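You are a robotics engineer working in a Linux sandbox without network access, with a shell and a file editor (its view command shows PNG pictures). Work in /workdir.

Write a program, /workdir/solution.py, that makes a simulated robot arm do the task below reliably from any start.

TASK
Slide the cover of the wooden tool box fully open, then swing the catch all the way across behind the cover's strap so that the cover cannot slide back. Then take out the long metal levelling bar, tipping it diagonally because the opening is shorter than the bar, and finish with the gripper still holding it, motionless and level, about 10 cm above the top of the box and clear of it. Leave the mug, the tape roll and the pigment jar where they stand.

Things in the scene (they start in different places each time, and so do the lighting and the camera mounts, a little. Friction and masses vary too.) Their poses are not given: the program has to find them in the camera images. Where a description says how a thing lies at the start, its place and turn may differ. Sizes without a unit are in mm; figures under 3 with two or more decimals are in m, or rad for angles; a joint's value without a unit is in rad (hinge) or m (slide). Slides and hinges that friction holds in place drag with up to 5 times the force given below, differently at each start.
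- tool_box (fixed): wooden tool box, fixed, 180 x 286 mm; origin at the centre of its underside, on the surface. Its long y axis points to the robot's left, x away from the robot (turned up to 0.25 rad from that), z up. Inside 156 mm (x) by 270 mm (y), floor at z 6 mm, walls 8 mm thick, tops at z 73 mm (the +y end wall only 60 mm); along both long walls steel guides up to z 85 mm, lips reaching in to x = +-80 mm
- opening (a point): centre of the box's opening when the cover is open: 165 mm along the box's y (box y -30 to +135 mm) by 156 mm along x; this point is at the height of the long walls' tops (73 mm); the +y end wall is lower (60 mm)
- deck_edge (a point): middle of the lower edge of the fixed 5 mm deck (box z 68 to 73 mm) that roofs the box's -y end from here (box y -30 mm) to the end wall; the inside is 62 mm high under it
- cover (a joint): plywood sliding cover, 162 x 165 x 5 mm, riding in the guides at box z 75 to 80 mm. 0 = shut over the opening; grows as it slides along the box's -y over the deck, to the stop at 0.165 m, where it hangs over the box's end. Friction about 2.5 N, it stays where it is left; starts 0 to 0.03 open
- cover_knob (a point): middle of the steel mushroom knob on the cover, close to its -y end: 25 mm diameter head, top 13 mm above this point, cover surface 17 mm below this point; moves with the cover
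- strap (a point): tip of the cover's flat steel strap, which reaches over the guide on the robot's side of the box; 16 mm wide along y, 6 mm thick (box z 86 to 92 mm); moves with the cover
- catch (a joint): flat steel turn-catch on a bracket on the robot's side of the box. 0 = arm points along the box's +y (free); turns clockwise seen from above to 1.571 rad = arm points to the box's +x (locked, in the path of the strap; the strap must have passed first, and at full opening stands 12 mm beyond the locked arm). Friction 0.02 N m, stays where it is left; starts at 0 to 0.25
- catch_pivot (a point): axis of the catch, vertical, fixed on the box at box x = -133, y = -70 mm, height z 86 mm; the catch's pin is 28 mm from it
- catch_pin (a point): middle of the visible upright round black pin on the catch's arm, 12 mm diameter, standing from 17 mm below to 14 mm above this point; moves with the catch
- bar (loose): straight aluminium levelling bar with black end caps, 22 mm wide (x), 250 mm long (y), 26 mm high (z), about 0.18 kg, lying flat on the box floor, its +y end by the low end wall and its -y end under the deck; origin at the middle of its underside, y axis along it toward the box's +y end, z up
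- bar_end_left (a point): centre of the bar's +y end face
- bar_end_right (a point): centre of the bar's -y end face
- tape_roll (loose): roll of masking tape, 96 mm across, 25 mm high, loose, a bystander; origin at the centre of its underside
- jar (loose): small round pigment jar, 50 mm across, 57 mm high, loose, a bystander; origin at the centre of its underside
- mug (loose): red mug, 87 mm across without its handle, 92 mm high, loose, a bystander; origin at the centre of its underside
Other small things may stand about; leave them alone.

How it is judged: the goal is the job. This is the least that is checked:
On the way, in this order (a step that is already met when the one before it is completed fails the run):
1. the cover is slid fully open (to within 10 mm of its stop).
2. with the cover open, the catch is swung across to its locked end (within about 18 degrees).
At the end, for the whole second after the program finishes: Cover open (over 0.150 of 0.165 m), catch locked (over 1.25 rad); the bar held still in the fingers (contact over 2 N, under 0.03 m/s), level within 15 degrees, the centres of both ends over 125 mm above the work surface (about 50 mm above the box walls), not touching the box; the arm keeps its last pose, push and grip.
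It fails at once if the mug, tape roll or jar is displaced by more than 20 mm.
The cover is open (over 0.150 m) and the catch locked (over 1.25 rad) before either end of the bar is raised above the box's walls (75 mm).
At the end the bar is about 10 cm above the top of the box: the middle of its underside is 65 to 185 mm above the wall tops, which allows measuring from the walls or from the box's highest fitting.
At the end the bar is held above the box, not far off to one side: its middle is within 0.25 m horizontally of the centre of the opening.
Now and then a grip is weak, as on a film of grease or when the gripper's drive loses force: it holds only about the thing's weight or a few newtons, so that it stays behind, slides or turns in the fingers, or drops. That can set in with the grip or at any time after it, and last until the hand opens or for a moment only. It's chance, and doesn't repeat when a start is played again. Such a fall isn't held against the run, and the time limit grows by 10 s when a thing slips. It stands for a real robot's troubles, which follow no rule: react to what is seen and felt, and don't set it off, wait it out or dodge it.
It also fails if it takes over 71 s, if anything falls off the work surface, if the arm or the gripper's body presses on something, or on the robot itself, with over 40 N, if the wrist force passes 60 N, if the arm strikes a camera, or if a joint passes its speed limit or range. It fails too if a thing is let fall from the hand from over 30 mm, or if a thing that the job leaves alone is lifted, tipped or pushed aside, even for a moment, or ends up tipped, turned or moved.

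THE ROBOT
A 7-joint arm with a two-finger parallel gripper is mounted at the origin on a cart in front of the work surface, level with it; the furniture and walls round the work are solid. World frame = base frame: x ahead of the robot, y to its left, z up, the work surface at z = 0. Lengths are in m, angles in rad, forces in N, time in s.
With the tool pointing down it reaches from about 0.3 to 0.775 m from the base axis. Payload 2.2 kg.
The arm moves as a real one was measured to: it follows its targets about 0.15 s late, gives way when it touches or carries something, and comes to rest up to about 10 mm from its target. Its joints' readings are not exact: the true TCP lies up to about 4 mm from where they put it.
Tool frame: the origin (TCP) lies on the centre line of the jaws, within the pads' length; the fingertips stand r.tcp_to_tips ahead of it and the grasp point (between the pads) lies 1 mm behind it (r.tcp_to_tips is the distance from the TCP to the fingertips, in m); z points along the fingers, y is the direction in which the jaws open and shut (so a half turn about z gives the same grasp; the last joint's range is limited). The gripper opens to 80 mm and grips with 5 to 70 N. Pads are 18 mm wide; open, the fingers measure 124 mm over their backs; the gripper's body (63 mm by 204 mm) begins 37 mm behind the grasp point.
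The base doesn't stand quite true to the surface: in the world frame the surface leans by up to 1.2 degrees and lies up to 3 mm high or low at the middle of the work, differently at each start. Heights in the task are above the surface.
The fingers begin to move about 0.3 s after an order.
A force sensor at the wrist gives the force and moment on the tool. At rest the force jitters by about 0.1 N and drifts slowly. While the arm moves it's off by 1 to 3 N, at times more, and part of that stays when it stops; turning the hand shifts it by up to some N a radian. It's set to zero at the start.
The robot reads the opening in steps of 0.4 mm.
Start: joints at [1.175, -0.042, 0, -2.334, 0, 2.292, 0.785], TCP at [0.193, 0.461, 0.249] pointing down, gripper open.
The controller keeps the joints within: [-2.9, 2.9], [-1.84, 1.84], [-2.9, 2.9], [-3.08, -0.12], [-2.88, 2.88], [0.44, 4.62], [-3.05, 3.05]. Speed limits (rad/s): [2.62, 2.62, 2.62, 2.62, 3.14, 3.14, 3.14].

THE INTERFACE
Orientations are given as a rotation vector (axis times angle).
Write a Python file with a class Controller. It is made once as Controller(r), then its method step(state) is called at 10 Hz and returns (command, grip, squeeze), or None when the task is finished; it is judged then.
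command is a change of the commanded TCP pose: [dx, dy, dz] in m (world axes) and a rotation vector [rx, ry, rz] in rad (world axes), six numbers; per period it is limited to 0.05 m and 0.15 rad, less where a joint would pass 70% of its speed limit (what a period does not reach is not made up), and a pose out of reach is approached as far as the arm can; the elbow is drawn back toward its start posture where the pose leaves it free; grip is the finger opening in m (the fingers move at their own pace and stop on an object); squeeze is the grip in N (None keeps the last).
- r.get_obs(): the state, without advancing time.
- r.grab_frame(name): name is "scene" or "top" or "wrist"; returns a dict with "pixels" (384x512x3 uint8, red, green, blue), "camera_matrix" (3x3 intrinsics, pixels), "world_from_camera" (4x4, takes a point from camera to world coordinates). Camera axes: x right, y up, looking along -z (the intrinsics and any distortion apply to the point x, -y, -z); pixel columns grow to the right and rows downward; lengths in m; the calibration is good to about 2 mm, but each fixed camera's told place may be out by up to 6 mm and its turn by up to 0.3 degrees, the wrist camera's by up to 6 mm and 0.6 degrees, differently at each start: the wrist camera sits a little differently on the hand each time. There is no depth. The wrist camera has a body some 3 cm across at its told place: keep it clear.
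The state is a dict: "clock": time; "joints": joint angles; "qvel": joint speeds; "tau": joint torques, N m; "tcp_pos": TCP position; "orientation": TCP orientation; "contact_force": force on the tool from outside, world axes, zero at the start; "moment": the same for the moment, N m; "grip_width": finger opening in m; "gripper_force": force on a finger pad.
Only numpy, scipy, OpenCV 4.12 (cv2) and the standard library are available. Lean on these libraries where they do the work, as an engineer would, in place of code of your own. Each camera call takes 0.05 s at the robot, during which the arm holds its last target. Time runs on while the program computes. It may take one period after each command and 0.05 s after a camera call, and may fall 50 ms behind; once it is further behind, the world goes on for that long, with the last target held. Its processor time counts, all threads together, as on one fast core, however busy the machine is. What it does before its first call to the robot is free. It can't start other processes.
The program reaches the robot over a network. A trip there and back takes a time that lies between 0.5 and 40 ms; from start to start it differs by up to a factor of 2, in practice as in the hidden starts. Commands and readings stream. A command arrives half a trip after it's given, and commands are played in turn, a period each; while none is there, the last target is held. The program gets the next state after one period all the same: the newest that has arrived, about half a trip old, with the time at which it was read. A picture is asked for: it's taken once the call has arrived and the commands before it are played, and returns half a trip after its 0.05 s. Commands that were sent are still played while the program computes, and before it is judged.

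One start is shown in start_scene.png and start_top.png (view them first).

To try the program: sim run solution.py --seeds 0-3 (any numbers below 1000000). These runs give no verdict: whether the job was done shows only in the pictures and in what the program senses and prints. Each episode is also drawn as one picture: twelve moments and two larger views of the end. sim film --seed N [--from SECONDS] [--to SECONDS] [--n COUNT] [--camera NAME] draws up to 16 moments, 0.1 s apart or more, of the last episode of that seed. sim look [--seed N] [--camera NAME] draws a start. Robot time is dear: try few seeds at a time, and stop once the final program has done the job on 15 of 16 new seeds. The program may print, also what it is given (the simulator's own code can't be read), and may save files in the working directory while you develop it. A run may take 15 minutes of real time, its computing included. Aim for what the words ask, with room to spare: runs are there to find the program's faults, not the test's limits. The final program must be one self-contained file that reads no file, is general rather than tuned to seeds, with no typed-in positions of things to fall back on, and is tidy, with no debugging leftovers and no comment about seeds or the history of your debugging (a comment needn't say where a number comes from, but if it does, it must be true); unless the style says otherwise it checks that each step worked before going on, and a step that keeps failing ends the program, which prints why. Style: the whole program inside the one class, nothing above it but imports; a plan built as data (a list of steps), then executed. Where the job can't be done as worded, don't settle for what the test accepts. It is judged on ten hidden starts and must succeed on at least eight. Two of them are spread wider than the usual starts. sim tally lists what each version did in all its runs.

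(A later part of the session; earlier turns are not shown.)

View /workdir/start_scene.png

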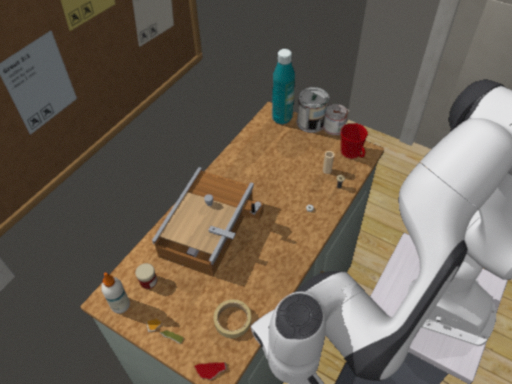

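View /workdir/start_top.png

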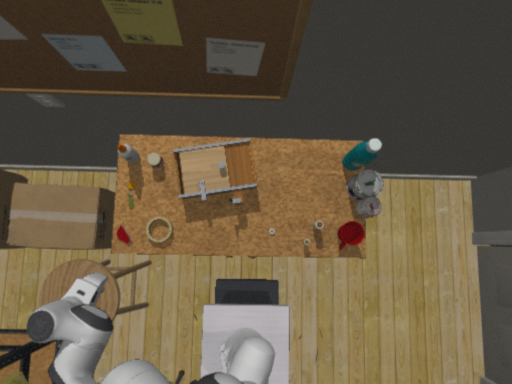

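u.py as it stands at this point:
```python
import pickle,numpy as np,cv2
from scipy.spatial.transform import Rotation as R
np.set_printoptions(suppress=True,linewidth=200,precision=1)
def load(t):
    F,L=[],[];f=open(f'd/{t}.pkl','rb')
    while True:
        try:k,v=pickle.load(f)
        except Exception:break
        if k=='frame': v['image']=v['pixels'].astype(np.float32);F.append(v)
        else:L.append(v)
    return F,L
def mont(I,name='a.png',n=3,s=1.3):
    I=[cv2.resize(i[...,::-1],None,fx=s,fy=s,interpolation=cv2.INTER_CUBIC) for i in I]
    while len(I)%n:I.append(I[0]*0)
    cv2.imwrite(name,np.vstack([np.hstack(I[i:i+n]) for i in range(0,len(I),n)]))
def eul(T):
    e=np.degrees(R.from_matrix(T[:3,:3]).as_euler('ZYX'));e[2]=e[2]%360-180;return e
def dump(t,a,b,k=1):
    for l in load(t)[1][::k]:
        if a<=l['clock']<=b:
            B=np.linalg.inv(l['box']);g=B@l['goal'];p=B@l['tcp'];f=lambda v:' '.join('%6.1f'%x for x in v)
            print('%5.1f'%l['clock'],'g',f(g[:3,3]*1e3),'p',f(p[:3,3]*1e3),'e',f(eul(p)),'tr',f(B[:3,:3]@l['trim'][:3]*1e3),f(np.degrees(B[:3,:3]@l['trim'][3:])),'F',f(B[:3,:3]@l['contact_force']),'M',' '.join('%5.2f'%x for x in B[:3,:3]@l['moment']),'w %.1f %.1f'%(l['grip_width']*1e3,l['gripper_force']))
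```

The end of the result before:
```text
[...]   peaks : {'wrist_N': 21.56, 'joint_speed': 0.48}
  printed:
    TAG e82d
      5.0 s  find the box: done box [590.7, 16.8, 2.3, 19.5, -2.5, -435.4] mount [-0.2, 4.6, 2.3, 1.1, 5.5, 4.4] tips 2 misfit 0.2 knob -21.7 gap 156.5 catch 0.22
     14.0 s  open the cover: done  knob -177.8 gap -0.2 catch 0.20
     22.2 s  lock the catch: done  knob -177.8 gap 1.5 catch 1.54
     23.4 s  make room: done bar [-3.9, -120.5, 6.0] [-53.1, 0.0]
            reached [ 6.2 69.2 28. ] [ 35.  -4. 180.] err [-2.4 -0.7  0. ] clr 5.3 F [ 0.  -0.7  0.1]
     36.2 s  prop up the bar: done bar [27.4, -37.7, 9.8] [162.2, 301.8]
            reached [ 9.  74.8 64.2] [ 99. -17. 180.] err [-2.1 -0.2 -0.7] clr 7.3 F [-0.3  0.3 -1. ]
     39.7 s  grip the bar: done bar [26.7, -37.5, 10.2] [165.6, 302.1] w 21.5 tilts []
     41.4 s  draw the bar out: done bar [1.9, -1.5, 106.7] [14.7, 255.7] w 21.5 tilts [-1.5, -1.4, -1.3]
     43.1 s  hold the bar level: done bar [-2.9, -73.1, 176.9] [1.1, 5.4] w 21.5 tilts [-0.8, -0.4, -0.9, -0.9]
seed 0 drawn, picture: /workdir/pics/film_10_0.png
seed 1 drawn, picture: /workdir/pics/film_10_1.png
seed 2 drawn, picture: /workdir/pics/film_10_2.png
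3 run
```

```bash
cd /workdir; sim film --seed 1 --from 27.5 --to 33.5 --n 16 --camera wrist; python3 -c "
from u import *
dump('c04d',26,33.5,2);dump('4d36',39.6,42)" | cut -c1-75,118-; cp $(ls -t pics/*|head -1) a.png
```

View /workdir/a.png

```text
picture: /workdir/pics/part_0_1.png
 26.1 g   -3.6   67.4   60.0 p   -3.7   68.2   62.4 e   35.2    4.0   -0.0 .3 F    0.0   -0.3    0.2 M  0.07 -0.10 -0.00 w 80.1 0.0
 26.3 g   -4.0   67.2   54.2 p   -4.9   68.1   60.8 e   35.1    4.1    0.2 .4 F   -0.1   -0.4    0.3 M  0.06 -0.11  0.01 w 80.1 0.0
 26.5 g   -4.3   66.9   48.4 p   -5.2   67.6   55.8 e   35.2    4.1    0.3 .2 F   -0.5    0.4   -0.4 M  0.06 -0.12  0.00 w 80.1 0.0
 26.7 g   -4.6   66.7   42.5 p   -5.7   67.9   49.0 e   35.5    4.1    0.1 .2 F   -0.8   -0.4    0.3 M  0.07 -0.12 -0.01 w 80.1 0.0
 26.9 g   -5.0   66.5   36.7 p   -6.2   67.3   43.8 e   35.4    4.1    0.2 .1 F   -1.2    0.1    0.6 M  0.06 -0.12  0.00 w 80.1 0.0
 27.1 g   -5.3   66.2   30.9 p   -6.7   66.5   38.3 e   35.4    4.0    0.3 .2 F   -0.6    0.2    0.2 M  0.05 -0.13 -0.00 w 80.1 0.0
 27.3 g   -5.5   66.1   28.0 p   -7.5   67.2   32.1 e   35.5    4.1    0.1 .2 F   -0.1    0.1    0.3 M  0.07 -0.13  0.00 w 80.1 0.0
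 27.5 g   -5.5   66.1   28.0 p   -8.3   66.7   27.9 e   35.4    4.2    0.2 .1 F   -0.7    0.1   -0.2 M  0.06 -0.11 -0.00 w 80.1 0.0
 27.7 g   -5.5   66.1   28.0 p   -6.8   66.2   29.0 e   35.4    4.0    0.2 .2 F   -0.1   -0.6    0.4 M  0.06 -0.14 -0.00 w 80.1 0.0
 27.9 g   -5.5   66.1   28.0 p   -6.8   67.1   29.0 e   35.5    4.0    0.1 .2 F   -0.9   -0.2   -0.2 M  0.07 -0.12 -0.00 w 80.1 0.0
 28.1 g   -5.5   66.1   28.0 p   -6.8   66.9   29.0 e   35.4    4.1    0.1 .1 F    0.3   -0.5    0.1 M -0.02 -0.21  0.02 w 65.8 0.2
 28.3 g   -5.5   66.1   28.0 p   -6.7   65.9   28.9 e   35.4    4.0    0.1 .2 F   -0.4   -0.8    0.3 M -0.01 -0.13  0.04 w 46.1 1.5
 28.5 g   -5.5   66.1   28.0 p   -6.7   65.9   28.9 e   35.7    4.1   -0.0 .6 F    1.7   -1.2   -0.5 M -0.07 -0.54  0.33 w 37.0 18.9
 28.7 g   -5.9   64.9   33.2 p   -6.7   65.9   28.8 e   35.7    4.1   -0.0 .1 F    1.4   -1.0   -0.3 M -0.04 -0.54  0.33 w 37.0 18.7
 28.9 g   -6.8   62.3   43.7 p   -4.5   64.7   29.1 e   35.4    3.1    0.4 .2 F    0.9    0.5   -0.4 M  0.13 -0.42  0.18 w 36.7 17.0
 29.1 g   -7.6   59.8   54.1 p   -2.7   61.2   35.5 e   35.5    1.3    1.5 .2 F    1.2   -0.2   -1.5 M  0.06 -0.39  0.17 w 36.3 17.2
 29.3 g   -8.5   57.3   64.6 p   -4.1   58.8   49.0 e   35.6   -1.4    3.6 .1 F    0.6    0.2   -1.5 M  0.01 -0.50  0.24 w 36.3 18.6
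 29.5 g   -9.4   54.7   75.1 p   -5.7   56.8   59.5 e   35.7   -4.2    5.5 .0 F    1.1    0.4   -1.8 M -0.07 -0.56  0.27 w 36.3 19.5
 29.7 g   -9.6   54.1   77.9 p   -6.5   54.4   68.4 e   35.5   -6.8    7.3 .9 F    2.3    0.1   -2.2 M -0.19 -0.53  0.24 w 36.3 19.4
 29.9 g   -9.6   54.1   77.9 p   -8.5   52.0   76.1 e   37.8   -8.7    8.0 .7 F    0.5   -0.7   -1.0 M -0.41 -0.24  0.15 w 35.2 17.8
 30.1 g   -9.6   54.1   77.9 p  -10.7   54.7   75.6 e   43.4  -10.3    7.1 .1 F    0.9   -0.6   -1.6 M -0.40 -0.11  0.12 w 31.8 19.1
 30.3 g   -9.6   54.1   77.9 p  -10.5   55.1   75.2 e   49.8  -12.0    5.8 .2 F    0.1   -0.3   -1.3 M -0.37  0.02  0.02 w 28.4 18.8
 30.5 g   -9.6   54.1   77.9 p  -10.3   53.8   75.6 e   56.5  -13.3    4.2 .2 F    0.6   -0.6   -0.9 M -0.44  0.14 -0.02 w 26.1 19.9
 30.7 g   -9.0   58.2   78.5 p  -11.1   54.6   75.3 e   63.4  -14.3    2.4 .6 F    0.0   -0.0   -1.2 M -0.44  0.17 -0.02 w 26.1 19.8
 30.9 g   -7.6   68.8   80.0 p  -10.9   55.7   76.7 e   69.7  -15.1    0.7 .7 F   -0.9   -0.7   -1.8 M -0.54  0.18 -0.01 w 26.1 19.9
 31.1 g   -6.2   79.4   81.5 p   -9.2   64.7   80.0 e   73.7  -15.8    0.2 .5 F    1.1   -0.5   -1.5 M -0.52  0.13 -0.01 w 26.1 20.0
 31.3 g   -4.7   90.0   82.9 p   -8.5   75.8   80.4 e   76.6  -16.4    0.3 .5 F    0.9   -0.3   -0.6 M -0.54  0.12 -0.01 w 26.1 20.0
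 31.5 g   -3.3  100.6   84.4 p   -6.6   85.1   81.8 e   79.3  -16.9    0.4 .5 F    0.6    0.2   -1.4 M -0.59  0.09 -0.02 w 26.1 20.0
 31.7 g   -1.9  111.2   85.9 p   -5.2   96.8   84.0 e   82.2  -17.3    0.3 .5 F    0.6   -0.3   -2.5 M -0.58  0.06 -0.01 w 26.1 20.0
 31.9 g   -0.4  121.8   87.4 p   -4.1  107.2   84.9 e   85.1  -17.6    0.3 .5 F    0.3    0.2   -1.1 M -0.60  0.05 -0.02 w 26.1 20.0
 32.1 g   -0.0  127.3   82.5 p   -2.4  116.5   86.2 e   88.0  -18.0    0.2 .6 F    0.2    0.1   -2.8 M -0.61  0.01 -0.01 w 26.1 20.0
 32.3 g   -0.0  128.0   80.9 p   -2.0  128.0   84.7 e   89.2  -18.0    0.3 .2 F    0.3   -0.0   -0.9 M -0.56 -0.08 -0.01 w 26.1 20.2
 32.5 g   -0.0  128.0   80.9 p   -1.7  130.3   81.7 e   89.8  -17.1    0.2 .1 F    0.4    0.7   -0.9 M -0.49 -0.03 -0.02 w 26.1 20.2
 32.7 g   -0.9  128.3   81.1 p   -1.3  127.2   80.5 e   89.7  -16.8    0.2 .1 F    0.3   -0.1   -0.4 M -0.53 -0.04 -0.00 w 26.1 20.3
 32.9 g   -1.4  128.5   81.3 p   -1.3  127.3   80.4 e   89.8  -16.7    0.2 .2 F    0.2   -0.9    1.7 M -0.66 -0.01 -0.00 w 26.1 20.3
 33.1 g   -1.4  128.5   81.3 p   -1.3  127.5   80.4 e   89.6  -16.8    0.2 .2 F    0.4   -0.9    1.0 M -0.68 -0.04  0.00 w 26.1 20.5
 33.3 g   -1.4  128.5   85.9 p   -1.3  127.6   80.4 e   89.6  -16.9    0.2 .3 F    0.6   -0.2   -0.1 M -0.48 -0.02 -0.01 w 30.6 0.0
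 33.5 g   -1.4  128.5  109.1 p   -1.4  129.2   81.4 e   89.3  -17.2    0.3 .6 F    0.5    0.2   -1.3 M -0.48 -0.03 -0.01 w 46.9 0.0
 39.6 g  -10.6   79.7   64.3 p  -12.7   80.3   63.4 e   79.3  -17.1    0.3 .1 F   -0.2    0.8    0.5 M -0.45  0.11  0.00 w 49.9 0.0
 39.7 g  -10.6   79.7   64.3 p  -11.8   79.5   64.0 e   79.3  -17.1    0.2 .1 F   -0.1   -0.1    0.8 M -0.45  0.07 -0.00 w 49.9 0.0
 39.8 g  -10.6   79.7   64.3 p  -11.6   79.2   64.2 e   79.2  -17.2    0.2 .2 F   -1.0   -0.3    0.7 M -0.47  0.12  0.01 w 49.9 0.0
 39.9 g  -10.6   79.7   64.3 p  -11.6   79.9   64.3 e   79.2  -17.3    0.2 .2 F   -0.4   -0.1    1.4 M -0.47  0.10  0.00 w 49.9 0.0
 40.0 g  -10.6   79.7   64.3 p  -11.5   80.9   64.4 e   79.3  -17.3    0.2 .1 F   -0.8    0.2    0.7 M -0.45  0.10  0.01 w 46.1 0.0
 40.1 g  -10.6   79.7   64.3 p  -11.5   81.4   64.5 e   79.4  -17.3    0.2 .1 F   -0.6    0.4    0.8 M -0.46  0.10  0.01 w 36.7 0.0
 40.2 g  -10.6   79.7   64.3 p  -11.5   81.1   64.5 e   79.3  -17.4    0.2 .1 F   -0.5    0.2    0.9 M -0.46  0.11  0.00 w 26.8 0.0
 40.3 g  -10.6   79.7   64.3 p  -11.4   80.4   64.6 e   79.2  -17.4    0.2 .2 F   -0.6    0.3   -0.1 M -0.52  0.14  0.01 w 21.5 60.0
 40.4 g  -10.6   79.7   64.3 p  -11.4   80.2   64.7 e   79.2  -17.4    0.2 .2 F   -0.8    0.2   -0.8 M -0.61  0.13  0.01 w 21.5 60.0
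 40.5 g  -10.9   80.6   67.0 p  -11.5   80.4   64.7 e   79.3  -17.4    0.2 .4 F   -0.5   -0.4   -0.4 M -0.62  0.13 -0.00 w 21.5 60.0
 40.6 g  -11.1   80.4   69.2 p  -11.5   80.7   64.7 e   79.4  -17.4    0.2 .2 F   -0.6   -0.3   -0.3 M -0.61  0.12 -0.01 w 21.9 14.9
 40.7 g  -11.4   80.3   71.5 p  -11.4   80.9   65.0 e   79.4  -17.6    0.2 .3 F   -0.7   -0.2   -0.3 M -0.57  0.15  0.03 w 21.9 13.8
 40.8 g  -11.7   80.1   73.7 p  -11.0   80.4   65.8 e   79.2  -17.9    0.2 .4 F   -0.6    0.0   -0.7 M -0.54  0.13  0.01 w 21.9 13.8
 40.9 g  -11.7   80.1   72.7 p  -10.4   79.2   67.1 e   79.1  -18.0    0.1 .3 F   -0.6   -0.1   -0.8 M -0.59  0.15  0.01 w 21.9 13.8
 41.0 g  -11.7   80.1   70.7 p   -9.8   79.3   69.2 e   79.1  -18.1   -0.0 .4 F   -0.6    0.3   -1.3 M -0.62  0.14  0.00 w 21.5 60.0
 41.1 g  -11.7   80.1   67.7 p   -9.7   80.5   70.2 e   79.2  -18.2   -0.1 .3 F   -0.3    0.0   -1.1 M -0.60  0.08 -0.01 w 21.5 60.0
 41.2 g  -11.7   80.1   64.7 p  -11.3   82.3   69.2 e   79.3  -18.2    0.1 .2 F   -0.9    0.4   -1.0 M -0.58  0.12  0.00 w 21.5 60.0
 41.3 g  -11.7   80.1   62.7 p  -12.7   82.7   68.1 e   79.3  -18.2    0.2 .3 F   -0.6    0.3    1.9 M -0.39  0.18  0.03 w 21.5 60.0
 41.4 g  -11.7   80.1   61.7 p  -12.5   81.9   67.9 e   79.2  -18.2    0.2 .4 F   -0.7    0.2    3.5 M -0.28  0.16  0.03 w 21.5 60.0
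 41.5 g  -11.7   80.1   61.7 p  -12.1   80.8   67.5 e   79.1  -18.2    0.1 .5 F   -1.2    0.2    5.6 M -0.17  0.21  0.05 w 21.5 60.0
 41.6 g  -11.7   80.1   61.7 p  -12.0   80.6   67.4 e   79.1  -18.2    0.0 .6 F   -1.7   -0.4    7.9 M -0.16  0.35  0.07 w 21.5 60.0
 41.7 g  -11.7   80.1   61.7 p  -12.0   80.6   67.4 e   79.2  -18.1    0.0 .4 F   -1.2   -0.7    7.3 M -0.15  0.24 -0.05 w 21.5 60.0
 41.8 g  -11.8   80.3   63.6 p  -12.0   80.6   67.3 e   79.3  -18.1    0.0 .2 F   -0.7   -0.5    8.0 M -0.15  0.09 -0.15 w 21.5 60.0
 41.9 g  -11.9   80.5   65.5 p  -12.0   80.6   67.3 e   79.3  -18.1   -0.0 .2 F   -1.2   -0.8    9.1 M -0.13  0.22 -0.07 w 21.5 60.0
```

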